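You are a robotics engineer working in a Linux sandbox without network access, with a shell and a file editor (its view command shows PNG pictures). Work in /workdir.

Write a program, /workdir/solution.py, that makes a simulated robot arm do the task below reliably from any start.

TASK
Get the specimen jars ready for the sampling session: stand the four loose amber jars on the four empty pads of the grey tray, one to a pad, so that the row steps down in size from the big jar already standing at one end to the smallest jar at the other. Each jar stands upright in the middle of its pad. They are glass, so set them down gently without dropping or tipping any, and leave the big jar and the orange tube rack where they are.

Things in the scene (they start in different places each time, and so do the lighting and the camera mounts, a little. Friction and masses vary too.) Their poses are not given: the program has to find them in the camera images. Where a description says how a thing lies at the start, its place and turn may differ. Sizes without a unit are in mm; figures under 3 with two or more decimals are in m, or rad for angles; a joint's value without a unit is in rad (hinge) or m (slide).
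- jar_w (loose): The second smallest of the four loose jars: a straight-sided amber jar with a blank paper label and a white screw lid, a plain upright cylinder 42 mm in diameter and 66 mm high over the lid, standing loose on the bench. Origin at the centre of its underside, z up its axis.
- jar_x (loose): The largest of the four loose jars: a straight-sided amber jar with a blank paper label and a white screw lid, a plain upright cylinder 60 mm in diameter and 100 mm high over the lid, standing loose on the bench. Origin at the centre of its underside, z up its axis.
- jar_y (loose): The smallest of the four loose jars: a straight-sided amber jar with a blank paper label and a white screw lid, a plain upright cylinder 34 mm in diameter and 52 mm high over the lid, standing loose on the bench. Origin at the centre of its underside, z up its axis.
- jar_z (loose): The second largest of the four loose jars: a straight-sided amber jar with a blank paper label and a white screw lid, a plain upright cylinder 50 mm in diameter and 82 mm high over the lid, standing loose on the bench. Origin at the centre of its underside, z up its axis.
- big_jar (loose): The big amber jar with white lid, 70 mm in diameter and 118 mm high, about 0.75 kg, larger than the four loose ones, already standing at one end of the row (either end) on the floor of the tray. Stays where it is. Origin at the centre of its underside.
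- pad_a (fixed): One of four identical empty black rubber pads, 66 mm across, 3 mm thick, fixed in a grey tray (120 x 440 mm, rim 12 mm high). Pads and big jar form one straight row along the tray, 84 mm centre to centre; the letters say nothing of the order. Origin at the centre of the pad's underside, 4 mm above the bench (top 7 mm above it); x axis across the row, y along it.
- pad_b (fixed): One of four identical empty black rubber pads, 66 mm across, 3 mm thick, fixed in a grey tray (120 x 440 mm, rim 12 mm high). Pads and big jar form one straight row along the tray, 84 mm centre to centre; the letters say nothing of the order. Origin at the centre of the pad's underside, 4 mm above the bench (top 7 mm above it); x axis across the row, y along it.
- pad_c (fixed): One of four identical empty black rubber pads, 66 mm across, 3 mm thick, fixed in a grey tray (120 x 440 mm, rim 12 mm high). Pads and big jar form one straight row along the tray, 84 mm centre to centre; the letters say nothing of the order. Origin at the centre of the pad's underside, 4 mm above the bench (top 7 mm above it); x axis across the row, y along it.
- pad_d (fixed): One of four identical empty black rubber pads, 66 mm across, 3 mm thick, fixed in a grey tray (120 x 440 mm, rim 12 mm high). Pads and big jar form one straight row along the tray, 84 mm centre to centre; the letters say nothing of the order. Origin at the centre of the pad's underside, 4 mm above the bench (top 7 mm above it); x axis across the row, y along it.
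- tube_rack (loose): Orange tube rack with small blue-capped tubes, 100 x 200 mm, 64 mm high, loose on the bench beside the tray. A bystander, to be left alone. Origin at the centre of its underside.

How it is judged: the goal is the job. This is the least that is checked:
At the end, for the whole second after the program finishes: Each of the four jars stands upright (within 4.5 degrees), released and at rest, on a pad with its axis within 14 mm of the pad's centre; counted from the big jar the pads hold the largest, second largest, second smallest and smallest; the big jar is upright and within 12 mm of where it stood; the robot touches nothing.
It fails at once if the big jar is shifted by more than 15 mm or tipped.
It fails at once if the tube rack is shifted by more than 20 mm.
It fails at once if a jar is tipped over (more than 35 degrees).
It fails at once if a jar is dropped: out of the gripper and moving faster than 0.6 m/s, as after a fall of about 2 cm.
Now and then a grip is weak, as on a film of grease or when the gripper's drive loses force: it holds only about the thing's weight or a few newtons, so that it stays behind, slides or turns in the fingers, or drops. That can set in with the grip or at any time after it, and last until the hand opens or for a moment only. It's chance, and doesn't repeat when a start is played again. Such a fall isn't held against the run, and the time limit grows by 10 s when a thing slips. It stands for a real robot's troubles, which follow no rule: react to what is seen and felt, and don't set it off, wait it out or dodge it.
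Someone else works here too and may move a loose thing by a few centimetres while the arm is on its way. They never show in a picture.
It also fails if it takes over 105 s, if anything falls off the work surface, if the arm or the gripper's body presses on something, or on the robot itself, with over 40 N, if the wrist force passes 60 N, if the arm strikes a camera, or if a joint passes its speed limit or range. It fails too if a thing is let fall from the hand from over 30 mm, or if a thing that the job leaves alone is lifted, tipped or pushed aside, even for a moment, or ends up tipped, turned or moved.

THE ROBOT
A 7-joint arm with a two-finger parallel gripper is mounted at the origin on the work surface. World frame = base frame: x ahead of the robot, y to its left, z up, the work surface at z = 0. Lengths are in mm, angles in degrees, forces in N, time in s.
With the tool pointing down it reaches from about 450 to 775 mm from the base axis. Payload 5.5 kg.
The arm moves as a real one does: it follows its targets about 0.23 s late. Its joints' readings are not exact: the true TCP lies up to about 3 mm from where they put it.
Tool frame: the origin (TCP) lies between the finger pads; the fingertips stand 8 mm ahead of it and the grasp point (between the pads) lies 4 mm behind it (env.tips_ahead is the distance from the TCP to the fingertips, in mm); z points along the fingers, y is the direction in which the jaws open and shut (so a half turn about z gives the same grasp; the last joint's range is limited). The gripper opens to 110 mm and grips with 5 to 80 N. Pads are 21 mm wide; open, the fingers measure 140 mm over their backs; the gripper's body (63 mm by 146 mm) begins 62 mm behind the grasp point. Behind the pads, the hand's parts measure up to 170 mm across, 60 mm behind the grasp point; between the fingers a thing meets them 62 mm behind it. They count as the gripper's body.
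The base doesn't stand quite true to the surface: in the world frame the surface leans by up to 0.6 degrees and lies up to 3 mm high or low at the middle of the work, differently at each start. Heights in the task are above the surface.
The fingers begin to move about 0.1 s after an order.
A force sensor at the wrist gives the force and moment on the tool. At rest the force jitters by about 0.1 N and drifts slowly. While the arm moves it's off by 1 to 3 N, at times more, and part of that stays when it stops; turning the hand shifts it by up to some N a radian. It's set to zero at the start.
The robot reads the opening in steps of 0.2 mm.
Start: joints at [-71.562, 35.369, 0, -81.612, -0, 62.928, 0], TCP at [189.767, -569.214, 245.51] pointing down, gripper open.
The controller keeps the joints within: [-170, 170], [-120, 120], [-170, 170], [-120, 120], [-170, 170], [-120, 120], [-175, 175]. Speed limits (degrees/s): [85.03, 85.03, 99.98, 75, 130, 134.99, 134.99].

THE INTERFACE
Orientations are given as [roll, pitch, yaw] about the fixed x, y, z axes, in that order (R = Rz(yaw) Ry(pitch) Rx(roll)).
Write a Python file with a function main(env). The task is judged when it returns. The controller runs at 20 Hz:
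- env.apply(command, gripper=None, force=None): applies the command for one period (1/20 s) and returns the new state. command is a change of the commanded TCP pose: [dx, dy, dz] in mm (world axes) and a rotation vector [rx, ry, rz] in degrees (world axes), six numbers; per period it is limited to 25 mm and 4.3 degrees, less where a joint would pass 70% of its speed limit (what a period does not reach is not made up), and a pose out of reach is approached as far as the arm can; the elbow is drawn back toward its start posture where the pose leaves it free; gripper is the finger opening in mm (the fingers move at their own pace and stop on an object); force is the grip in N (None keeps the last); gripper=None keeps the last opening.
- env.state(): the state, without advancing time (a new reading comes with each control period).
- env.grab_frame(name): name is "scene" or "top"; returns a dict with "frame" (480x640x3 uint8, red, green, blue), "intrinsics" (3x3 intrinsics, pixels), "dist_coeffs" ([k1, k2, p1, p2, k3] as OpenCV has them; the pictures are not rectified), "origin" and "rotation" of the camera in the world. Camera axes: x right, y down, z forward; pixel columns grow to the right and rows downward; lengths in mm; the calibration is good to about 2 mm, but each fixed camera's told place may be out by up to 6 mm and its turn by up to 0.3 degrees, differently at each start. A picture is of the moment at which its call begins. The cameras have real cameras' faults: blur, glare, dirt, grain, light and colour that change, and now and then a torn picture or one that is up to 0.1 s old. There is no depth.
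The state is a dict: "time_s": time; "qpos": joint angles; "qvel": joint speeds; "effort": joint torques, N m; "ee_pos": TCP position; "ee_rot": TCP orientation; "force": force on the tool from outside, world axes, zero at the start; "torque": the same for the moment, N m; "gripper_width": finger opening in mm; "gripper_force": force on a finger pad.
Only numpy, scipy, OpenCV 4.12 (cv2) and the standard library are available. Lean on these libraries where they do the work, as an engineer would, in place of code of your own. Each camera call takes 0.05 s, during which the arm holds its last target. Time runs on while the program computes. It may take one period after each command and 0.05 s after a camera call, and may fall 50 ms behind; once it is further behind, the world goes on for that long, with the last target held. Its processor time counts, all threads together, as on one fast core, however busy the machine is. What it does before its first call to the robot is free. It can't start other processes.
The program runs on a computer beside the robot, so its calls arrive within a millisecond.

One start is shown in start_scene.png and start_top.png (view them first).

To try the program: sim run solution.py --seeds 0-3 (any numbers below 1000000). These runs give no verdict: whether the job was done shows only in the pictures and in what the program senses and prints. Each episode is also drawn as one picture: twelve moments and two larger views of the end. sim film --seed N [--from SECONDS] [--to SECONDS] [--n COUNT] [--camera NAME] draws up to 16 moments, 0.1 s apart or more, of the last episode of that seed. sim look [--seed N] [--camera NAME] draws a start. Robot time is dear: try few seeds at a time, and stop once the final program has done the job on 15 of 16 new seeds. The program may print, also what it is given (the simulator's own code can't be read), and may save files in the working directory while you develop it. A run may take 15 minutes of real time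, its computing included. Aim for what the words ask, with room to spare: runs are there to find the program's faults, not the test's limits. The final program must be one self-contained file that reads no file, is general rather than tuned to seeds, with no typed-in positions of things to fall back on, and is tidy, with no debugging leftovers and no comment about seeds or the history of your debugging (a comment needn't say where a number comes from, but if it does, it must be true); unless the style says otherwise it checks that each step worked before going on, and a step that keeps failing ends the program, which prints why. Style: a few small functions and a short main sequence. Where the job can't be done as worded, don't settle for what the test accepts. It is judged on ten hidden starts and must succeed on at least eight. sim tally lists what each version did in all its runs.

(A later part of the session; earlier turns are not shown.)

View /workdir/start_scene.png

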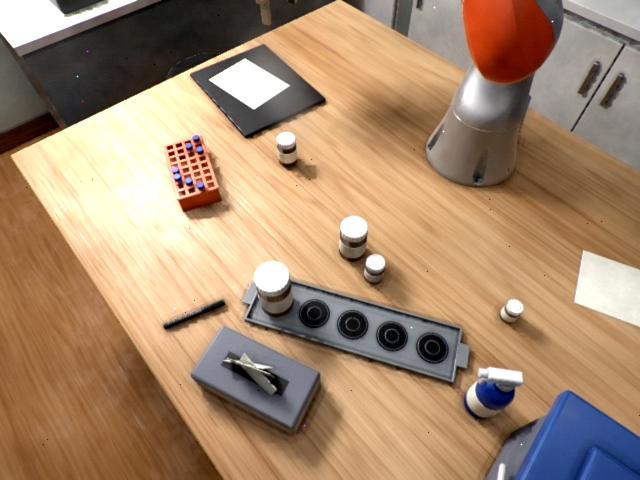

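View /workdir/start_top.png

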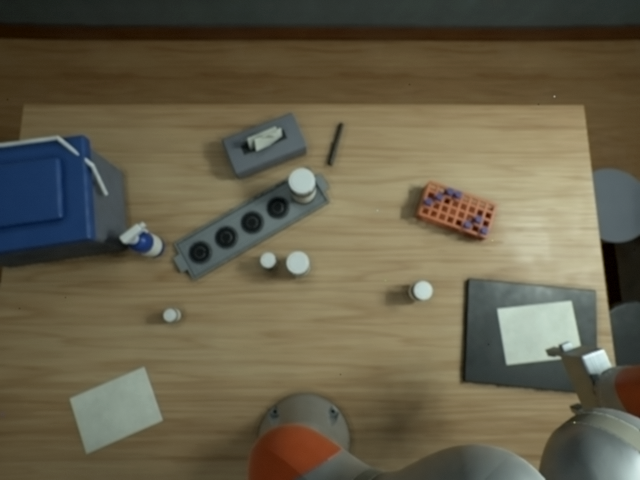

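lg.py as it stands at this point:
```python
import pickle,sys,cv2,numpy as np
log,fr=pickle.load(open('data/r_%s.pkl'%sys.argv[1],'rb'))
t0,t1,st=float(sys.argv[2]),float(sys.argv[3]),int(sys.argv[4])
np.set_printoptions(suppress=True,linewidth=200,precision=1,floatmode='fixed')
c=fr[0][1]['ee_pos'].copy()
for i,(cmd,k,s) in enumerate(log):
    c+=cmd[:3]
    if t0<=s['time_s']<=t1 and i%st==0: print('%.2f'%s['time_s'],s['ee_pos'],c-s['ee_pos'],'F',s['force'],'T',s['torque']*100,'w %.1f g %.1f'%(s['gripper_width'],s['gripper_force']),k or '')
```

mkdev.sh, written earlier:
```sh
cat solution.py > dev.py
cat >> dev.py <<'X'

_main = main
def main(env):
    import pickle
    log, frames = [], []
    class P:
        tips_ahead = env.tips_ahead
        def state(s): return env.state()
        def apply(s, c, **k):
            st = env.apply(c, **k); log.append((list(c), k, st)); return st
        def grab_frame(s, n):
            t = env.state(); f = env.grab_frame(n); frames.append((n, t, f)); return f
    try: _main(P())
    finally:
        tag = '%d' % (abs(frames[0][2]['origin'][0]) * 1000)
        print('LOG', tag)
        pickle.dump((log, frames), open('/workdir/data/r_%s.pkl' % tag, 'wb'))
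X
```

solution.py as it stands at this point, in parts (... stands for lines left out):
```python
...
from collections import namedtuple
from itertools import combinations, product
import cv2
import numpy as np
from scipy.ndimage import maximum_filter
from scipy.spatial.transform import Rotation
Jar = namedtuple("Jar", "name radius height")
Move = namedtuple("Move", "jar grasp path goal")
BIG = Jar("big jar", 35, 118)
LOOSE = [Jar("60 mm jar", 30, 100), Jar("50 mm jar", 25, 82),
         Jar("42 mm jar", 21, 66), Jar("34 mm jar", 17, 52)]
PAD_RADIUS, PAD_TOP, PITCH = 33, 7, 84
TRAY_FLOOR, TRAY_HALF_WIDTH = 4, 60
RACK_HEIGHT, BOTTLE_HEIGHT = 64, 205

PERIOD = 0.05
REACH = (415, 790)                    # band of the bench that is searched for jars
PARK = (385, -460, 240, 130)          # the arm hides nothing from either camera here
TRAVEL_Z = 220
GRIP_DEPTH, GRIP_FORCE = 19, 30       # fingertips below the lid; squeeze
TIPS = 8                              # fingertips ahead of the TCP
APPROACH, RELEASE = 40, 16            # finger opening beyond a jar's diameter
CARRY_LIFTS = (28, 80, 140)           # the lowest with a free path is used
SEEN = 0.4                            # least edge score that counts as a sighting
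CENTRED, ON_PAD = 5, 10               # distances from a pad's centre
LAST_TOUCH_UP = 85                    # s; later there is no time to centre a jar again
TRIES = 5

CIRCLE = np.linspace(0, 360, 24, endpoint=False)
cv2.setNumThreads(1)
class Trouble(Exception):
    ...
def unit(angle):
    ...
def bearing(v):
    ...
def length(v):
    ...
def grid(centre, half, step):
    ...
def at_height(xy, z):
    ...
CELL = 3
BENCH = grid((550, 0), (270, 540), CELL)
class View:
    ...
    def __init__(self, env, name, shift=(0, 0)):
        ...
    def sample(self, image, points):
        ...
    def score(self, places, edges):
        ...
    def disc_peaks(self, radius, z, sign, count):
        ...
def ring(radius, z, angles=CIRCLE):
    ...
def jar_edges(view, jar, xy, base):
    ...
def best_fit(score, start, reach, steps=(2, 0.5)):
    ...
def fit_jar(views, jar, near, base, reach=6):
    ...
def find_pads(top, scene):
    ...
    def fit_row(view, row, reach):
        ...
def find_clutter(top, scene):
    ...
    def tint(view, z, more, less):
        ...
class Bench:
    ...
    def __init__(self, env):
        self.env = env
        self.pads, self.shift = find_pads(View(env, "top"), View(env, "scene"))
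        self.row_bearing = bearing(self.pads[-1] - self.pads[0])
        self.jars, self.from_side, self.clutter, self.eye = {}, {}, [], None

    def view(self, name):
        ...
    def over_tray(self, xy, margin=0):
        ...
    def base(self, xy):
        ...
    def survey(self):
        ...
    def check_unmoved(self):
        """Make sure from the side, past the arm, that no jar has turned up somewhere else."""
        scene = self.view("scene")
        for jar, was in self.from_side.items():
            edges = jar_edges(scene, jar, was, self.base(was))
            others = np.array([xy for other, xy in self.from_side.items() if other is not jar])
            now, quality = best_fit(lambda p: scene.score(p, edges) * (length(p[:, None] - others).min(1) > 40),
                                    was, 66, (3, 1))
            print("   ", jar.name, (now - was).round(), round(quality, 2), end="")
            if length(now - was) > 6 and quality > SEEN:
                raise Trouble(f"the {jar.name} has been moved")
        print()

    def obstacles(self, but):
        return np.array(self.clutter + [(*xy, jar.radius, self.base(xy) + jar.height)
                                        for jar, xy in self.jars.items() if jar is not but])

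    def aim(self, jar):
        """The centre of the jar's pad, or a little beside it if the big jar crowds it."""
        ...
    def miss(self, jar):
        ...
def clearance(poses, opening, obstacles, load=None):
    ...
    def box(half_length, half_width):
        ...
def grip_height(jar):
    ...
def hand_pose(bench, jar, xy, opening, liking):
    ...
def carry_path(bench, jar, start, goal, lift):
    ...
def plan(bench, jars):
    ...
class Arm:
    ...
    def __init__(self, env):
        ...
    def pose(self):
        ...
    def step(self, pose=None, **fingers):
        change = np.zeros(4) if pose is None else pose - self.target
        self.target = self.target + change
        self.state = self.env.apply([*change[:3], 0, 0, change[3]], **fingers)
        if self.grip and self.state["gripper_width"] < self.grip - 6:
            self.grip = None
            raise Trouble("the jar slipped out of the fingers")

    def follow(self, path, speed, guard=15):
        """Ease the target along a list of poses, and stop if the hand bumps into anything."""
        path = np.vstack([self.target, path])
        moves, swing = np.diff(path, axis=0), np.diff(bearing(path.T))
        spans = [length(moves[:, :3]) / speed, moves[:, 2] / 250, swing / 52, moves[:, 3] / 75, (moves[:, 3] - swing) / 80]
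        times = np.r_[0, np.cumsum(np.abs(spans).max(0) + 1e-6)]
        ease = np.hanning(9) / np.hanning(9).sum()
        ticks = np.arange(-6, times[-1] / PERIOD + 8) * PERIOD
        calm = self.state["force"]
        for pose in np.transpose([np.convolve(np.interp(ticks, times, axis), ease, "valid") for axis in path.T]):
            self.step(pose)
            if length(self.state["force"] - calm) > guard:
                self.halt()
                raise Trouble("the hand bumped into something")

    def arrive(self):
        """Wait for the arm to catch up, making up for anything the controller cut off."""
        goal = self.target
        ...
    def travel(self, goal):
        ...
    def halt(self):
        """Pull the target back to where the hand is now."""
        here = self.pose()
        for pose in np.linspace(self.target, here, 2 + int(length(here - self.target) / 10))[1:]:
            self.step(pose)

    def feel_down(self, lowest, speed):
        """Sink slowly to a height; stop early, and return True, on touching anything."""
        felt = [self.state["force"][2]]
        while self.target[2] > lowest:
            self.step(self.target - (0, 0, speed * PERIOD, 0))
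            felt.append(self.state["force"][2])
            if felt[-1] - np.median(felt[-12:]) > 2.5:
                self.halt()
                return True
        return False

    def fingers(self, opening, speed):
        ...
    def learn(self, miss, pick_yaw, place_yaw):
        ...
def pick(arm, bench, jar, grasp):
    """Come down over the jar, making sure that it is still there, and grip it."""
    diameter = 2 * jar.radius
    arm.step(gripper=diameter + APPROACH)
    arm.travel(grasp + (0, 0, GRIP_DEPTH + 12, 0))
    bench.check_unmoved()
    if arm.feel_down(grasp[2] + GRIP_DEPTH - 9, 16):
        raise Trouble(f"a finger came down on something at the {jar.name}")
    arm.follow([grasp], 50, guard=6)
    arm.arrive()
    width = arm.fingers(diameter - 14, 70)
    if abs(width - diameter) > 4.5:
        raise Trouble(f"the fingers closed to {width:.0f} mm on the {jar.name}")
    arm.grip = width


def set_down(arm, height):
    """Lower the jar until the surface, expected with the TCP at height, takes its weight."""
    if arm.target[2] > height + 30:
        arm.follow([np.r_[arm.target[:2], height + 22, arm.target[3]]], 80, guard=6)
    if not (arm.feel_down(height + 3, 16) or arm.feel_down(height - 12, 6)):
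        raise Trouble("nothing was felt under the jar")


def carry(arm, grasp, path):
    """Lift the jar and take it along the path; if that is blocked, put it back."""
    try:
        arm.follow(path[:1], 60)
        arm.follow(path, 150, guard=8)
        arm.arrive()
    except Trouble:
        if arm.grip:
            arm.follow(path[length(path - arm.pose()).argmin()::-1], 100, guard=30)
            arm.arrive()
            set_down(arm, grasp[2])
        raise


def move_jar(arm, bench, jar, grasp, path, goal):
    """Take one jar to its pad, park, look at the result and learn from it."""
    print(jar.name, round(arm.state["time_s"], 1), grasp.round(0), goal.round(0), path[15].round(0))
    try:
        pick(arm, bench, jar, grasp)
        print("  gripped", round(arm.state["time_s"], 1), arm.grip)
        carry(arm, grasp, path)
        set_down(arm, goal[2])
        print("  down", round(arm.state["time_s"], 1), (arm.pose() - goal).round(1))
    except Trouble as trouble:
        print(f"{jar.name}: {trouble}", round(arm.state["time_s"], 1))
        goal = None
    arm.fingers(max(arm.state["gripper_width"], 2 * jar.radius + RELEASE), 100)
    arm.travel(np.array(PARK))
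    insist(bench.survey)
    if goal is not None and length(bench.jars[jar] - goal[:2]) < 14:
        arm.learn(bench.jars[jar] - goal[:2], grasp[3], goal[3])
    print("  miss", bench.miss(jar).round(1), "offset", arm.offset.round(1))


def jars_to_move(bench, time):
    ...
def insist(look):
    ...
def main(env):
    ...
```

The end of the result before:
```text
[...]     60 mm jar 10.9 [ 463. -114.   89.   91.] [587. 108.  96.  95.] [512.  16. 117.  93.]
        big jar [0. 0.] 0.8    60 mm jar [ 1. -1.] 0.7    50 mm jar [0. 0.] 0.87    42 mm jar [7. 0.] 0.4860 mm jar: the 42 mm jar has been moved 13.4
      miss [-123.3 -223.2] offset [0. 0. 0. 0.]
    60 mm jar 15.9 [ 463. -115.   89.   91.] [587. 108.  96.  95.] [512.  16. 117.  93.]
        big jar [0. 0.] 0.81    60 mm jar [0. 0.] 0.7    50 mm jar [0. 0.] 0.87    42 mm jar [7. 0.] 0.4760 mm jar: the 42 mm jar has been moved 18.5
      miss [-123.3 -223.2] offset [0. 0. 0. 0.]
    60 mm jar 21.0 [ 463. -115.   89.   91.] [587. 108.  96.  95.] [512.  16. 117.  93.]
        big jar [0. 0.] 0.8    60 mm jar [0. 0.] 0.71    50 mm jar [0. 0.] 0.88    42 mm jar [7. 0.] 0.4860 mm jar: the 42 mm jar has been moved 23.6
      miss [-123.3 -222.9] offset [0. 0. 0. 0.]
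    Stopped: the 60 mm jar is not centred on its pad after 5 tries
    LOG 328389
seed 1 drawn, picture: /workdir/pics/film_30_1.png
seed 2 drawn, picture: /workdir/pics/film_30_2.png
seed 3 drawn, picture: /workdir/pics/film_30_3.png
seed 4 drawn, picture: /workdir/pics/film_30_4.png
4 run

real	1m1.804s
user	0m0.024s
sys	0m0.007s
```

```bash
cd /workdir; cat > pk.py <<'E'
import pickle,sys,numpy as np
for a in sys.argv[1:]:
    log,fr=pickle.load(open('data/r_%s.pkl'%a,'rb'))
    f=np.array([np.linalg.norm(s['force']) for c,k,s in log])
    print(a,[(round(log[i][2]['time_s'],1),int(f[i])) for i in range(len(f)) if f[i]>6 and f[i]==f[max(0,i-10):i+10].max()])
E
python3 pk.py 330160 329660 332969; python3 lg.py 329660 10.6 13.2 1;  python3 lg.py 332969 25.9 27.6 1; python3 lg.py 332969 44.6 46 1
```

View /workdir/pics/film_30_2.png

```text
330160 [(14.0, 18), (27.7, 23), (42.3, 20), (55.8, 17)]
329660 [(26.4, 13), (42.6, 14), (59.3, 13), (73.6, 11)]
332969 [(18.2, 15), (31.2, 20), (45.5, 29), (60.1, 16)]
10.64 [ 474.2 -136.0   90.7] [ 0.0 -0.0 -1.7] F [ 0.1 -0.2 -0.4] T [ 0.6 -0.5 -0.5] w 99.9 g 0.0 
10.69 [ 474.2 -136.0   90.2] [ 0.0  0.0 -1.2] F [0.3 0.1 0.0] T [ 0.8 -0.4 -0.3] w 99.9 g 0.0 
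10.74 [ 474.2 -136.0   89.8] [ 0.1  0.0 -0.8] F [ 0.1 -0.0 -0.1] T [0.9 0.1 0.4] w 99.9 g 0.0 
10.79 [ 474.2 -136.0   89.5] [ 0.1  0.0 -0.5] F [-0.0 -0.3 -0.0] T [ 0.5  0.3 -0.6] w 99.9 g 0.0 {'gripper': np.float64(96.535), 'force': 30}
10.84 [ 474.2 -136.0   89.4] [ 0.0  0.0 -0.4] F [-0.1 -0.4  0.0] T [ 1.1 -0.1 -0.5] w 99.9 g 0.0 {'gripper': np.float64(93.166), 'force': 30}
10.89 [ 474.2 -136.0   89.2] [ 0.0 -0.0 -0.2] F [-0.0 -0.3  0.2] T [ 0.4  0.3 -0.2] w 97.7 g 0.0 {'gripper': np.float64(89.797), 'force': 30}
10.94 [ 474.2 -136.0   89.2] [ 0.0  0.0 -0.2] F [-0.1 -0.3  0.1] T [ 0.7 -0.1 -0.2] w 94.8 g 0.0 {'gripper': np.float64(86.428), 'force': 30}
10.99 [ 474.2 -136.0   89.1] [ 0.0  0.0 -0.1] F [ 0.2 -0.3  0.1] T [ 0.2  0.4 -0.7] w 91.6 g 0.0 {'gripper': np.float64(83.059), 'force': 30}
11.04 [ 474.2 -136.0   89.1] [ 0.0  0.0 -0.1] F [ 0.0 -0.2  0.2] T [ 1.2  0.2 -0.4] w 88.3 g 0.0 {'gripper': np.float64(79.69), 'force': 30}
11.09 [ 474.2 -136.0   89.0] [ 0.1  0.0 -0.0] F [-0.0 -0.2  0.0] T [ 1.0 -0.1 -0.7] w 84.9 g 0.0 {'gripper': np.float64(76.321), 'force': 30}
11.14 [ 474.2 -136.0   89.0] [ 0.0  0.0 -0.0] F [ 0.1 -0.3  0.0] T [ 1.0 -0.2 -1.2] w 81.5 g 0.0 {'gripper': np.float64(72.952), 'force': 30}
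11.19 [ 474.2 -136.0   89.0] [ 0.1  0.0 -0.0] F [ 0.0 -0.3  0.2] T [ 0.7  0.0 -0.3] w 78.2 g 0.0 {'gripper': np.float64(69.583), 'force': 30}
11.24 [ 474.2 -136.0   89.0] [ 0.0  0.0 -0.0] F [ 0.0 -0.3  0.1] T [ 1.0 -0.2 -0.2] w 74.8 g 0.0 {'gripper': np.float64(66.214), 'force': 30}
11.29 [ 474.2 -136.0   89.0] [ 0.0 -0.0 -0.0] F [ 0.0 -0.3  0.1] T [ 0.6 -0.0  0.3] w 71.5 g 0.0 {'gripper': np.float64(62.845), 'force': 30}
11.34 [ 474.3 -136.0   89.0] [-0.0 -0.0  0.0] F [-0.0 -0.3 -0.1] T [ 1.2  0.2 -0.5] w 68.1 g 0.0 {'gripper': np.float64(59.476), 'force': 30}
11.39 [ 474.2 -136.0   89.0] [ 0.0  0.0 -0.0] F [-0.1 -0.3  0.1] T [ 0.7 -0.4 -0.3] w 64.7 g 0.0 {'gripper': np.float64(56.107), 'force': 30}
11.44 [ 474.2 -136.0   89.0] [ 0.0 -0.0 -0.0] F [-0.0 -0.4  0.0] T [ 0.5  0.2 -0.6] w 61.4 g 0.0 {'gripper': np.float64(52.738), 'force': 30}
11.49 [ 474.2 -136.0   89.0] [0.0 0.0 0.0] F [-1.1 -0.0  0.4] T [ 3.6  9.2 -0.2] w 58.0 g 0.9 {'gripper': np.float64(49.369), 'force': 30}
11.54 [ 474.2 -136.0   89.0] [ 0.0  0.0 -0.0] F [-0.1 -0.2  0.3] T [ 1.5  1.5 -0.9] w 57.6 g 30.0 {'gripper': np.float64(46.0), 'force': 30}
11.59 [ 474.2 -136.0   89.0] [ 0.0 -0.0 -0.0] F [-0.1 -0.3  0.0] T [ 1.7  1.0 -0.5] w 57.6 g 30.0 
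11.64 [ 474.2 -136.0   89.0] [0.0 0.0 0.0] F [-0.1 -0.1  0.1] T [ 2.0  1.0 -0.5] w 57.6 g 30.0 
11.69 [ 474.2 -136.0   89.0] [0.1 0.0 0.0] F [ 0.2 -0.4 -0.5] T [-0.2 -7.3 -1.1] w 57.6 g 22.4 
11.74 [ 474.2 -136.0   89.0] [ 0.0 -0.0  0.0] F [-0.2 -0.3  0.0] T [ 1.1 -0.2 -0.5] w 57.8 g 6.8 
11.79 [ 474.2 -136.0   89.0] [ 0.0 -0.0  0.1] F [-0.1 -0.2  0.2] T [ 1.0  0.5 -0.5] w 57.8 g 5.7 
11.84 [ 474.2 -136.0   89.0] [0.0 0.0 0.6] F [-0.1 -0.3 -0.4] T [ 1.3  1.6 -0.8] w 57.8 g 5.5 
11.89 [ 474.2 -136.0   89.0] [ 0.1 -0.0  1.7] F [-0.2 -0.4 -0.5] T [ 1.1  2.0 -0.5] w 57.8 g 5.5 
11.94 [ 474.2 -136.0   89.2] [ 0.1 -0.0  3.3] F [-0.0 -0.4 -0.4] T [ 1.2  1.9 -1.0] w 57.8 g 5.5 
11.99 [ 474.1 -136.0   89.7] [0.1 0.0 5.4] F [-0.3 -0.3 -0.5] T [0.8 2.2 0.1] w 57.8 g 5.5 
12.04 [ 474.2 -136.0   90.5] [0.1 0.0 7.5] F [-0.1 -0.3 -0.9] T [1.1 2.7 0.5] w 57.8 g 5.5 
12.09 [ 474.1 -136.0   91.7] [0.1 0.0 9.3] F [-0.3 -0.1 -1.0] T [ 1.2  2.5 -0.3] w 57.8 g 5.5 
12.14 [ 474.2 -136.0   93.5] [ 0.1 -0.0 10.5] F [-0.2 -0.0 -1.3] T [ 1.4  3.6 -0.7] w 57.8 g 5.5 
12.19 [ 474.2 -136.0   95.6] [ 0.1  0.0 11.4] F [ 0.1 -0.4 -0.6] T [ 0.9  4.7 -0.9] w 57.8 g 5.5 
12.24 [ 474.2 -136.1   98.0] [ 0.0  0.1 12.0] F [ 0.2 -0.5 -1.1] T [ 1.8  5.4 -0.2] w 57.8 g 5.5 
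12.29 [ 474.2 -136.0  100.5] [ 0.1  0.0 12.1] F [-0.3 -0.5 -0.6] T [ 2.3  6.4 -0.9] w 57.6 g 5.5 
12.34 [ 474.2 -136.0  103.2] [ 0.0 -0.0 11.5] F [-0.2 -0.2 -0.3] T [ 2.1  6.7 -1.1] w 57.6 g 5.5 
12.39 [ 474.2 -136.0  105.9] [ 0.0  0.0 10.2] F [ 1.0 -0.1 -0.1] T [ -4.9 -37.0   1.3] w 55.8 g 1.2 
12.44 [ 474.3 -136.1  108.4] [-0.0  0.1  8.3] F [ 0.4 -0.3  0.4] T [ 0.1 -0.6 -0.2] w 49.3 g 0.0 
12.49 [ 474.3 -136.0  110.6] [-0.0  0.0  6.1] F [ 0.1 -0.8  0.1] T [ 0.4 -0.0 -0.3] w 47.3 g 0.0 {'gripper': np.float64(53.73333333333333), 'force': 30}
12.54 [ 474.3 -136.1  112.4] [-0.1  0.1  4.3] F [-0.0 -0.4  0.2] T [ 0.8  0.6 -0.3] w 46.4 g 0.0 {'gripper': np.float64(58.18666666666666), 'force': 30}
12.59 [ 474.3 -136.0  113.8] [-0.0  0.0  3.0] F [-0.2 -0.5  0.0] T [ 0.9 -0.0 -1.0] w 50.8 g 0.0 {'gripper': np.float64(62.64), 'force': 30}
12.64 [ 474.3 -136.1  114.7] [-0.0  0.1  2.0] F [-0.3 -0.4  0.6] T [ 0.7  0.3 -0.9] w 55.6 g 0.0 {'gripper': np.float64(67.09333333333333), 'force': 30}
12.69 [ 474.2 -136.0  115.4] [0.0 0.0 1.4] F [-0.1 -0.4  0.4] T [ 1.2 -0.3  0.0] w 60.0 g 0.0 {'gripper': np.float64(71.54666666666667), 'force': 30}
12.74 [ 474.3 -136.0  115.8] [-0.0 -0.0  0.9] F [ 0.0 -0.2  0.3] T [ 0.6  0.4 -1.0] w 64.5 g 0.0 {'gripper': np.float64(76.0), 'force': 30}
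12.79 [ 474.3 -136.0  116.2] [-0.0 -0.0  0.6] F [-0.1 -0.1  0.1] T [ 1.4  0.1 -0.4] w 69.0 g 0.0 
12.84 [ 474.2 -136.0  116.3] [0.0 0.0 0.4] F [ 0.0 -0.0  0.1] T [ 0.7  0.5 -0.9] w 73.5 g 0.0 
12.89 [ 474.2 -136.0  116.5] [0.0 0.0 0.3] F [-0.3 -0.0  0.2] T [ 1.1 -0.0 -0.8] w 75.0 g 0.0 
12.94 [ 474.2 -136.0  116.6] [0.0 0.0 0.2] F [-0.2 -0.3  0.1] T [ 1.4  0.1 -0.2] w 75.7 g 0.0 
12.99 [ 474.2 -136.0  116.6] [0.0 0.0 0.1] F [-0.1 -0.3  0.1] T [ 0.6 -0.2 -0.2] w 75.9 g 0.0 
13.04 [ 474.2 -136.0  116.7] [0.0 0.0 0.1] F [-0.1 -0.2 -0.0] T [ 1.6  0.1 -0.3] w 75.9 g 0.0 
13.09 [ 474.3 -136.0  116.7] [-0.0  0.0  0.5] F [-0.2 -0.2 -0.0] T [ 0.7 -0.1 -0.4] w 75.9 g 0.0 
13.14 [ 474.2 -136.0  116.7] [0.0 0.0 2.5] F [-0.1 -0.3 -0.1] T [ 0.4 -0.8 -0.4] w 75.9 g 0.0 
13.19 [ 474.2 -136.0  117.0] [0.0 0.0 6.9] F [-0.0 -0.5 -0.6] T [ 1.0 -0.5 -0.9] w 75.9 g 0.0 
25.93 [ 447.0 -100.4   71.3] [ 0.0  0.0 -0.3] F [ 0.2 -0.2 -0.1] T [ 0.5 -0.1  0.2] w 90.0 g 0.0 {'gripper': np.float64(86.67), 'force': 30}
25.98 [ 446.9 -100.4   71.2] [ 0.1 -0.0 -0.2] F [ 0.1 -0.2 -0.4] T [ 0.9 -0.2 -0.1] w 90.0 g 0.0 {'gripper': np.float64(83.292), 'force': 30}
26.03 [ 447.0 -100.4   71.2] [ 0.0  0.0 -0.2] F [ 0.0 -0.2 -0.1] T [ 0.4 -0.2 -0.5] w 87.8 g 0.0 {'gripper': np.float64(79.914), 'force': 30}
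26.08 [ 447.0 -100.5   71.1] [ 0.0  0.0 -0.1] F [-0.0  0.0 -0.3] T [ 0.9 -0.3 -0.3] w 84.9 g 0.0 {'gripper': np.float64(76.536), 'force': 30}
26.13 [ 447.0 -100.4   71.1] [-0.0 -0.0 -0.1] F [ 0.1  0.0 -0.1] T [ 0.3  0.4 -0.0] w 81.5 g 0.0 {'gripper': np.float64(73.158), 'force': 30}
26.18 [ 447.0 -100.4   71.0] [ 0.0  0.0 -0.0] F [ 0.2 -0.0 -0.0] T [-0.1 -0.3  0.1] w 78.4 g 0.0 {'gripper': np.float64(69.78), 'force': 30}
26.23 [ 447.0 -100.4   71.0] [ 0.0  0.0 -0.0] F [ 0.1  0.1 -0.1] T [ 0.2 -0.0 -0.5] w 75.0 g 0.0 {'gripper': np.float64(66.402), 'force': 30}
26.28 [ 447.0 -100.4   71.0] [ 0.0 -0.0 -0.0] F [ 0.1 -0.0 -0.1] T [0.1 0.1 0.5] w 71.7 g 0.0 {'gripper': np.float64(63.024), 'force': 30}
26.33 [ 447.0 -100.5   71.0] [ 0.0  0.0 -0.0] F [ 0.1 -0.1 -0.1] T [-0.5  0.3 -0.0] w 68.3 g 0.0 {'gripper': np.float64(59.646), 'force': 30}
26.38 [ 447.0 -100.5   71.0] [ 0.0  0.0 -0.0] F [ 0.1 -0.1 -0.1] T [ 0.2  0.0 -0.0] w 64.7 g 0.0 {'gripper': np.float64(56.268), 'force': 30}
26.43 [ 447.0 -100.4   71.0] [ 0.0  0.0 -0.0] F [ 0.1 -0.1 -0.1] T [ 0.5 -0.3 -0.2] w 61.4 g 0.0 {'gripper': np.float64(52.89), 'force': 30}
26.48 [ 447.0 -100.4   71.0] [ 0.0  0.0 -0.0] F [ 0.2 -0.1 -0.2] T [0.2 0.6 0.1] w 58.0 g 0.0 {'gripper': np.float64(49.512), 'force': 30}
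26.53 [ 447.0 -100.4   71.0] [ 0.0  0.0 -0.0] F [ 0.2  0.0 -0.1] T [ 0.8  0.4 -0.3] w 54.7 g 0.0 {'gripper': np.float64(46.134), 'force': 30}
26.58 [ 447.0 -100.4   71.0] [ 0.0  0.0 -0.0] F [ 0.0 -0.1 -0.1] T [0.1 1.7 0.4] w 51.3 g 0.1 {'gripper': np.float64(42.756), 'force': 30}
26.63 [ 446.9 -100.4   71.0] [ 0.0  0.0 -0.0] F [-0.5  0.0  0.2] T [ 1.3  7.1 -0.1] w 47.9 g 1.1 {'gripper': np.float64(39.378), 'force': 30}
26.68 [ 446.9 -100.4   71.0] [ 0.1 -0.0  0.0] F [-0.0 -0.1  0.1] T [ 0.6  1.9 -0.0] w 47.5 g 30.0 {'gripper': np.float64(36.0), 'force': 30}
26.73 [ 447.0 -100.4   71.0] [ 0.0 -0.0 -0.0] F [-0.1 -0.1  0.0] T [ 0.7  1.9 -0.4] w 47.5 g 30.0 
26.78 [ 447.0 -100.4   71.0] [ 0.0 -0.0 -0.0] F [0.0 0.1 0.1] T [ 0.9  1.3 -0.7] w 47.5 g 30.0 
26.83 [ 447.0 -100.4   71.0] [ 0.0 -0.0 -0.0] F [-0.1  0.0  0.0] T [ 0.8  1.9 -0.2] w 47.5 g 30.0 
26.88 [ 447.0 -100.4   71.0] [ 0.0 -0.0  0.0] F [-0.0 -0.0  0.0] T [0.6 1.6 0.2] w 47.5 g 30.0 
26.93 [ 447.0 -100.4   71.0] [ 0.0 -0.0  0.1] F [-0.0 -0.1 -0.0] T [0.4 1.8 0.2] w 47.5 g 30.0 
26.98 [ 447.0 -100.4   71.0] [ 0.0 -0.0  0.6] F [ 0.1 -0.2 -0.6] T [0.7 0.1 0.0] w 47.5 g 30.0 
27.03 [ 446.9 -100.4   71.0] [0.1 0.0 1.7] F [ 0.2 -0.1 -1.7] T [ 0.9 -0.6 -0.2] w 47.5 g 30.0 
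27.08 [ 446.9 -100.4   71.2] [ 0.1 -0.0  3.4] F [ 0.1 -0.2 -1.8] T [ 0.4 -0.7 -0.4] w 47.5 g 30.0 
27.13 [ 446.9 -100.4   71.7] [ 0.1 -0.0  5.5] F [-0.1 -0.2 -2.0] T [ 0.3 -0.6 -0.1] w 47.5 g 30.0 
27.18 [ 446.9 -100.4   72.5] [ 0.1 -0.0  7.5] F [-0.1 -0.3 -2.5] T [ 0.6 -0.8  0.1] w 47.5 g 30.0 
27.23 [ 446.9 -100.4   73.8] [ 0.1 -0.0  9.2] F [ 0.1  0.1 -2.3] T [-0.2 -0.2 -0.1] w 47.5 g 30.0 
27.28 [ 446.9 -100.4   75.5] [ 0.1 -0.0 10.5] F [-0.3  0.4 -2.3] T [-0.0 -0.6  0.5] w 47.5 g 30.0 
27.33 [ 446.9 -100.4   77.6] [ 0.1 -0.0 11.4] F [-0.0 -0.1 -2.2] T [ 0.3  0.4 -0.6] w 47.5 g 30.0 
27.38 [ 446.9 -100.4   79.9] [ 0.1 -0.0 12.0] F [ 0.2  0.1 -1.6] T [ 0.6 -0.6  0.7] w 47.5 g 30.0 
27.43 [ 447.0 -100.4   82.5] [ 0.0  0.0 12.1] F [-0.1 -0.2 -2.3] T [0.3 0.2 0.5] w 47.5 g 30.0 
27.48 [ 447.0 -100.4   85.2] [ 0.0 -0.0 11.5] F [ 0.2 -0.0 -2.0] T [ 0.6 -0.4 -0.3] w 47.5 g 30.0 
27.53 [ 447.0 -100.4   87.8] [ 0.0  0.0 10.2] F [ 0.0 -0.2 -2.3] T [ 0.5 -0.2  0.1] w 47.5 g 30.0 
27.58 [ 447.0 -100.4   90.4] [-0.0  0.0  8.3] F [ 0.4 -0.2 -2.4] T [ 0.1 -0.9  0.3] w 47.5 g 30.0 
44.61 [604.4  52.1  75.3] [ 0.0  0.0 -3.5] F [-0.0 -0.1 -0.7] T [1.2 0.2 0.2] w 39.4 g 30.0 
44.66 [604.4  52.1  74.5] [ 0.0 -0.0 -3.5] F [ 0.2 -0.4 -0.7] T [1.0 0.2 0.2] w 39.4 g 30.0 
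44.71 [604.4  52.1  73.7] [ 0.1  0.0 -3.5] F [ 0.2 -0.4 -0.9] T [ 1.0  0.4 -0.5] w 39.4 g 30.0 
44.76 [604.4  52.1  72.9] [ 0.1  0.0 -3.5] F [ 0.1 -0.3 -0.7] T [1.4 0.5 0.3] w 39.4 g 30.0 
44.81 [604.5  52.1  72.1] [ 0.0  0.0 -3.5] F [ 0.6 -0.1 -0.9] T [1.6 0.3 0.2] w 39.4 g 30.0 
44.86 [604.4  52.1  71.3] [ 0.0 -0.0 -3.5] F [ 0.3 -0.0 -0.8] T [ 1.1  0.1 -0.2] w 39.4 g 30.0 
44.91 [604.4  52.1  70.5] [ 0.1  0.0 -3.5] F [-0.0 -0.0 -0.7] T [ 1.2  0.1 -0.0] w 39.4 g 30.0 
44.96 [604.4  52.1  69.7] [ 0.0  0.0 -3.5] F [-0.2 -0.3 -0.8] T [ 0.6 -0.3 -0.4] w 39.4 g 30.0 
45.01 [604.4  52.1  68.9] [ 0.0 -0.0 -3.5] F [-0.1 -0.1 -0.6] T [ 0.7 -0.5  0.0] w 39.4 g 30.0 
45.06 [604.4  52.1  68.1] [ 0.0  0.0 -3.5] F [ 0.1 -0.0 -0.9] T [ 1.4 -0.5  0.2] w 39.4 g 30.0 
45.11 [604.4  52.1  67.3] [ 0.1  0.0 -3.0] F [ 0.1 -0.2 -1.1] T [ 1.3 -0.2 -0.1] w 39.4 g 30.0 
45.16 [604.4  52.1  66.6] [ 0.1  0.0 -2.6] F [ 0.3  0.0 -1.3] T [ 0.8  0.3 -0.4] w 39.4 g 30.0 
45.21 [604.4  52.1  65.9] [ 0.1 -0.0 -2.2] F [ 0.2 -0.2 -0.9] T [ 0.9  0.2 -0.2] w 39.4 g 30.0 
45.26 [604.4  52.1  65.3] [ 0.1 -0.0 -1.9] F [ 0.3 -0.2 -0.9] T [ 1.3 -0.5  0.1] w 39.4 g 30.0 
45.31 [604.4  52.1  64.8] [ 0.0 -0.0 -1.7] F [ 0.2 -0.2 -0.4] T [-0.7 -0.5 -0.6] w 39.4 g 30.0 
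45.36 [604.5  52.0  64.6] [-0.0  0.1 -1.8] F [-3.9 -2.0 17.5] T [-41.9  97.6  -0.7] w 39.4 g 30.0 
45.41 [604.5  52.0  64.5] [-0.1  0.0  0.1] F [-6.9 -1.8 27.7] T [-43.4 161.7  -1.0] w 39.4 g 30.0 
45.46 [604.6  52.0  64.5] [-0.1  0.0  0.1] F [-7.6 -1.9 28.5] T [-43.5 178.7  -1.6] w 39.4 g 30.0 {'gripper': np.float64(44.068), 'force': 30}
45.51 [604.6  52.0  64.5] [-0.1  0.0  0.0] F [-6.8 -1.5 22.8] T [-37.1 154.8  -1.0] w 39.4 g 30.0 {'gripper': np.float64(48.712), 'force': 30}
45.56 [604.6  52.0  64.3] [-0.1 -0.0  0.2] F [-0.3 -0.1 -0.2] T [ 1.7  1.9 -0.2] w 42.3 g 0.0 {'gripper': np.float64(53.356), 'force': 30}
45.61 [604.5  52.0  64.3] [-0.0 -0.0  0.3] F [-0.1 -0.0 -0.2] T [ 0.8  0.4 -0.3] w 46.4 g 0.0 {'gripper': np.float64(58.0), 'force': 30}
45.66 [604.5  52.0  64.3] [ 0.0 -0.0  0.3] F [-0.0 -0.1  0.1] T [ 0.2  0.2 -0.0] w 50.8 g 0.0 
45.71 [604.5  52.0  64.4] [ 0.0 -0.0  0.2] F [ 0.0 -0.1 -0.0] T [ 0.2  0.4 -0.2] w 55.3 g 0.0 
45.76 [604.5  52.0  64.4] [0.0 0.0 0.1] F [ 0.1 -0.1 -0.1] T [ 0.8 -0.2 -0.6] w 57.1 g 0.0 
45.81 [604.5  52.0  64.5] [0.0 0.0 0.1] F [ 0.1  0.0 -0.1] T [ 0.3 -0.5  0.1] w 57.8 g 0.0 
45.86 [604.4  52.0  64.5] [ 0.1 -0.0  0.1] F [-0.0 -0.1 -0.1] T [0.9 0.2 0.1] w 57.8 g 0.0 
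45.91 [604.5  52.0  64.5] [0.0 0.0 0.0] F [ 0.0 -0.0 -0.1] T [ 0.0  0.7 -0.5] w 58.0 g 0.0 
45.96 [604.5  52.0  64.6] [0.0 0.0 0.5] F [ 0.1 -0.0 -0.2] T [ 0.8  0.0 -0.8] w 58.0 g 0.0
```

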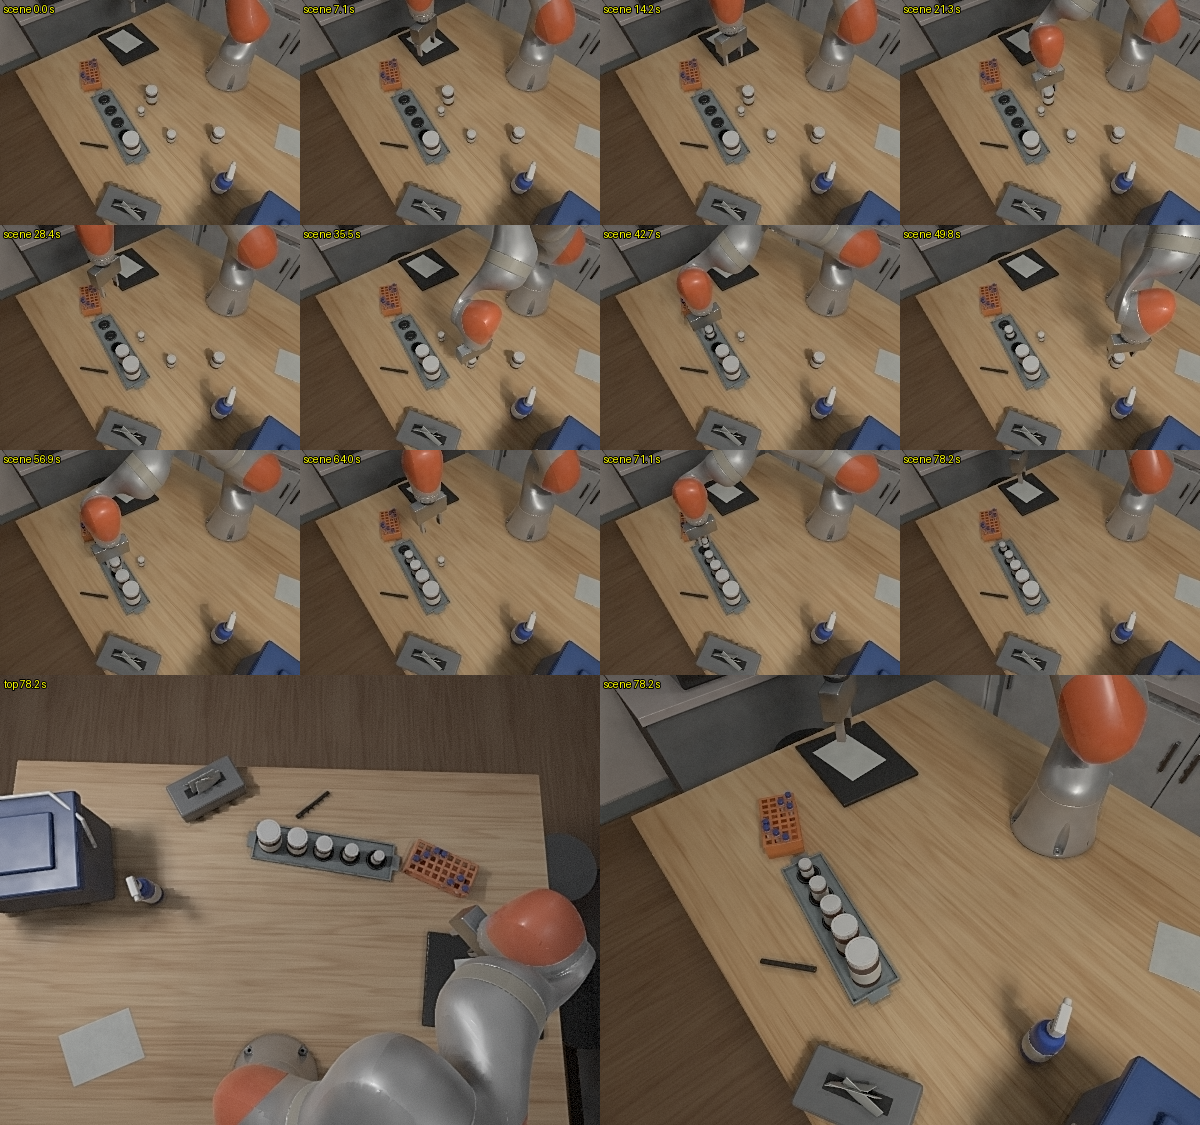

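```bash
cd /workdir; python3 - <<'E'
s=open('solution.py').read()
def rep(a,b):
    global s
    assert s.count(a)==1,a
    s=s.replace(a,b)
rep("GRIP_FORCE = 19, 30","GRIP_FORCE = 19, 22")
rep("self.jars, self.from_side, self.clutter, self.eye = {}, {}, [], None","self.jars, self.from_side, self.clutter, self.eye = {}, {}, [], None\n        self.alarms = []")
a=s.index('            print("   ", jar.name'); b=s.index("    def obstacles")
s=s[:a]+'''            if length(now - was) > 8 and quality > SEEN:
                print("   ", jar.name, (now - was).round(), round(quality, 2))
                alarm = np.r_[was, now]     # one that recurs after a new survey is the arm hiding the jar
                if all(length(alarm - earlier) > 8 for earlier in self.alarms):
                    self.alarms.append(alarm)
                    raise Trouble(f"the {jar.name} seems to have been moved")

'''+s[b:]
rep('''    def follow(self, path, speed, guard=15):
        """Ease the target along a list of poses, and stop if the hand bumps into anything."""''','''    def follow(self, path, speed, guard=15, until=lambda: False):
        """Ease the target along a list of poses; return False if until() ended that early."""''')
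rep('''                raise Trouble("the hand bumped into something")
''','''                raise Trouble("the hand bumped into something")
            if until():
                return False
        return True
''')
rep('''        """Pull the target back to where the hand is now."""
        here = self.pose()
''','''        """Pull the target back to where the hand is now, with the pressure taken off."""
        here = self.pose() + (0, 0, 0.4, 0)
''')
rep("np.median(felt[-12:]) > 2.5","np.median(felt[-12:]) > 2")
rep("GRIP_DEPTH + 12, 0))","GRIP_DEPTH + 10, 0))")
rep("GRIP_DEPTH - 9, 16)","GRIP_DEPTH - 7, FEEL_SPEED)")
rep("arm.feel_down(height + 3, 16) or arm.feel_down(height - 12, 6)","arm.feel_down(height + 3, FEEL_SPEED) or arm.feel_down(height - 12, LANDING_SPEED)")
rep("SEEN = 0.4 ","FEEL_SPEED, LANDING_SPEED = 11, 5     # mm/s; the arm is stiff, so it must touch slowly\nSEEN = 0.4 ")
rep("if abs(width - diameter) > 4.5:","if not diameter - 5.5 < width < diameter + 2:")
a=s.index("def carry(arm"); b=s.index("def move_jar")
s=s[:a]+'''def carry(arm, bench, jar, grasp, path):
    """Take the jar along the path; stand it down if the grip fails or the way is blocked."""
    low = path[0, 2] <= grip_height(jar) + CARRY_LIFTS[0]

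    def weak_over_bench():
        return (arm.state["gripper_force"] < GRIP_FORCE / 2 and low
                and not bench.over_tray(arm.target[:2], jar.radius + 5))

    try:
        held = arm.follow(path[:1], 60, until=weak_over_bench) and arm.follow(path, 150, 8, weak_over_bench)
        arm.arrive()
    except Trouble:
        if arm.grip:
            arm.follow(path[length(path - arm.pose()).argmin()::-1], 100, guard=30)
            arm.arrive()
            set_down(arm, grasp[2])
        raise
    if not held:
        set_down(arm, grip_height(jar))
        raise Trouble("the grip went weak")


'''+s[b:]
rep("carry(arm, grasp, path)","carry(arm, bench, jar, grasp, path)")
open('solution.py','w').write(s)
E
sh mkdev.sh; time sim run dev.py --seeds 4-7
```

```text
seed 4: ran (89.87 s, 0.72 s of it while the program computed)
  peaks (forces smoothed over 0.04 s; joint_speed as a share of its limit): {'wrist_N': 28.8, 'joint_speed': 0.59}
  printed:
    60 mm jar 0.0 [ 463. -114.   89.   91.] [587. 108.  96.  95.] [512.  16. 117.  93.]
      gripped 6.7 58.464
      down 11.5 [ 0.1 -0.1  6.8 -0. ]
      miss [-5.8 -1.7] offset [5.1 0.5 0.  0. ]
    42 mm jar 14.7 [ 389. -154.   55.   88.] [598. -59.  62.  94.] [ 497. -105.   83.   91.]
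      gripped 20.9 41.664
    42 mm jar: nothing was felt under the jar 23.4
      miss [-211.3  -95.6] offset [5.1 0.5 0.  0. ]
    42 mm jar 26.3 [ 387. -155.   55.   88.] [598. -59.  62.  94.] [496. -90.  83.  91.]
      gripped 32.4 41.216
      down 38.3 [-0.  -0.1 -1.6 -0. ]
      miss [-1.1 -0.1] offset [5.7 0.5 0.  0. ]
    34 mm jar 41.3 [436. 160.  41.  90.] [ 604. -143.   48.   92.] [478. -71.  69.  91.]
      gripped 48.2 33.152
      down 54.9 [-0.   0.  -0.6 -0. ]
      miss [-1.   1.2] offset [6.2 0.3 0.  0. ]
    50 mm jar 57.8 [379. 227.  71.  61.] [592.  25.  78.  92.] [490.  47.  99.  77.]
      gripped 64.9 48.832
      down 71.2 [-0.  -0.1 -1.1 -0. ]
      miss [0.3 0.1] offset [6.  0.2 0.  0. ]
    60 mm jar 74.4 [581. 106.  96.  85.] [587. 108.  96.  95.] [584. 108. 117.  91.]
      gripped 80.9 57.568
      down 84.8 [-0.1 -0.  -0.1 -0. ]
      miss [-0.3 -0.2] offset [6.2 0.3 0.  0. ]
    Done; distances from the pad centres: 0.3 mm, 0.3 mm, 1.1 mm, 1.5 mm
    LOG 328389
seed 5: ran (91.03 s, 0.63 s of it while the program computed)
  peaks (forces smoothed over 0.04 s; joint_speed as a share of its limit): {'wrist_N': 13.8, 'joint_speed': 0.59}
  printed:
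    60 mm jar 0.0 [ 493. -102.   89.   88.] [638. -58.  96.  90.] [598. -50. 117.  89.]
      gripped 6.8 57.568
      down 11.8 [-0.  -0.1  0.2 -0. ]
      miss [-2.3 -1. ] offset [ 2. -0.  0.  0.]
    50 mm jar 14.7 [394. 187.  71.  60.] [635.  26.  78.  92.] [489.  89.  99.  77.]
      gripped 21.7 48.38399999999999
      down 28.0 [-0.  -0.  -1.5 -0. ]
      miss [-0.4  0.3] offset [ 2.3 -0.2  0.   0. ]
    42 mm jar 31.2 [466. 224.  55.  61.] [632. 110.  62.  90.] [537. 150.  83.  76.]
      gripped 38.3 40.768
    42 mm jar: the jar slipped out of the fingers 39.2
      miss [-158.6  116.7] offset [ 2.3 -0.2  0.   0. ]
    42 mm jar 42.9 [474. 226.  55.  61.] [632. 110.  62.  90.] [541. 151.  83.  76.]
      gripped 50.0 41.44
    42 mm jar: nothing was felt under the jar 52.5
      miss [-156.6  115.9] offset [ 2.3 -0.2  0.   0. ]
    42 mm jar 56.2 [476. 226.  55.  60.] [632. 110.  62.  90.] [542. 151.  83.  76.]
      gripped 63.3 40.768
      down 68.9 [-0.  -0.  -1.1 -0. ]
      miss [0.4 0.2] offset [ 2.1 -0.4  0.   0. ]
    34 mm jar 72.3 [ 534. -188.   41.   61.] [629. 194.  48.  92.] [449.  55.  69.  77.]
      gripped 78.9 32.256
      down 85.6 [-0.  -0.   3.1 -0. ]
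      miss [ 0.3 -3. ] offset [1.4 1.7 0.  0. ]
    Done; distances from the pad centres: 2.4 mm, 0.7 mm, 0.5 mm, 3.1 mm
    LOG 330497
seed 6: ran (69.76 s, 0.61 s of it while the program computed)
  peaks (forces smoothed over 0.04 s; joint_speed as a share of its limit): {'wrist_N': 12.89, 'joint_speed': 0.59}
  printed:
    60 mm jar 0.0 [545. -58.  89.  84.] [ 653. -193.   96.   83.] [ 616. -143.  117.   84.]
        50 mm jar [ 29. -40.] 0.4
    60 mm jar: the 50 mm jar seems to have been moved 3.5
      miss [-107.6  135.5] offset [0. 0. 0. 0.]
    60 mm jar 6.2 [545. -58.  89.  84.] [ 653. -193.   96.   83.] [ 616. -143.  117.   84.]
        50 mm jar [ 30. -40.] 0.4
      gripped 12.4 57.568
      down 17.8 [ 0.  -0.  -1.1 -0. ]
      miss [-0.9  1.2] offset [ 0.9 -0.1  0.   0. ]
    50 mm jar 20.6 [ 436. -148.   71.   86.] [ 662. -110.   78.   86.] [598. -98.  99.  86.]
      gripped 26.7 48.832
      down 32.5 [-0.  -0.1 -1.7 -0. ]
      miss [ 0.2 -0.3] offset [ 0.8 -0.1  0.   0. ]
    42 mm jar 35.5 [567. 162.  55.  76.] [671. -27.  62.  83.] [591.  34.  83.  79.]
      gripped 42.4 40.992
      down 48.1 [ 0.   0.  -1.2  0. ]
      miss [0.8 1.5] offset [ 0.5 -0.1  0.   0. ]
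    34 mm jar 51.3 [427. 160.  41.  66.] [680.  57.  48.  85.] [588.  92.  69.  75.]
      gripped 58.3 33.152
      down 64.5 [ 0.  -0.1 -2.1  0. ]
      miss [-0.4  1.5] offset [ 0.9 -0.7  0.   0. ]
    Done; distances from the pad centres: 1.4 mm, 0.5 mm, 1.6 mm, 1.5 mm
    LOG 365869
seed 7: ran (75.93 s, 0.57 s of it while the program computed)
  peaks (forces smoothed over 0.04 s; joint_speed as a share of its limit): {'wrist_N': 27.52, 'joint_speed': 0.58}
  printed:
    60 mm jar 0.0 [498.  -5.  89.  89.] [617.  -4.  96.  90.] [589.  10. 117.  90.]
      gripped 7.1 57.568
      down 11.0 [ 0.  -0.   5.7 -0. ]
      miss [-5.6 -0.3] offset [ 4.9 -0.   0.   0. ]
    50 mm jar 14.0 [478. 118.  71.  74.] [617.  80.  78.  87.] [580.  98.  99.  81.]
      gripped 20.7 48.832
      down 25.6 [0.  0.  0.2 0. ]
      miss [-0.2  0.5] offset [ 5.1 -0.2  0.   0. ]
    42 mm jar 28.9 [426. -40.  55.  85.] [618. 163.  62.  90.] [495. 110.  83.  87.]
      gripped 35.3 40.768
      down 40.9 [-0.  -0.   2.1  0. ]
      miss [ 0.5 -1.7] offset [ 4.8 -0.2  0.   0. ]
    34 mm jar 44.5 [ 452. -317.   41.   90.] [618. 247.  48.  92.] [478. 110.  69.  91.]
      gripped 50.5 32.70399999999999
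      down 58.0 [ 0.1 -0.1  5.  -0. ]
      miss [ 0.1 -4.5] offset [ 4.7 -0.2  0.   0. ]
    60 mm jar 61.8 [612.  -5.  96.  90.] [617.  -4.  96.  90.] [614.  -5. 117.  90.]
      gripped 68.1 57.568
      down 71.2 [-0. -0.  4. -0.]
      miss [-0.4  0.2] offset [ 4.9 -0.2  0.   0. ]
    Done; distances from the pad centres: 0.4 mm, 0.5 mm, 1.8 mm, 4.5 mm
    LOG 311638
seed 4 drawn, picture: /workdir/pics/film_34_4.png
seed 5 drawn, picture: /workdir/pics/film_34_5.png
seed 6 drawn, picture: /workdir/pics/film_34_6.png
seed 7 drawn, picture: /workdir/pics/film_34_7.png
4 run

real	1m14.503s
user	0m0.019s
sys	0m0.013s
```

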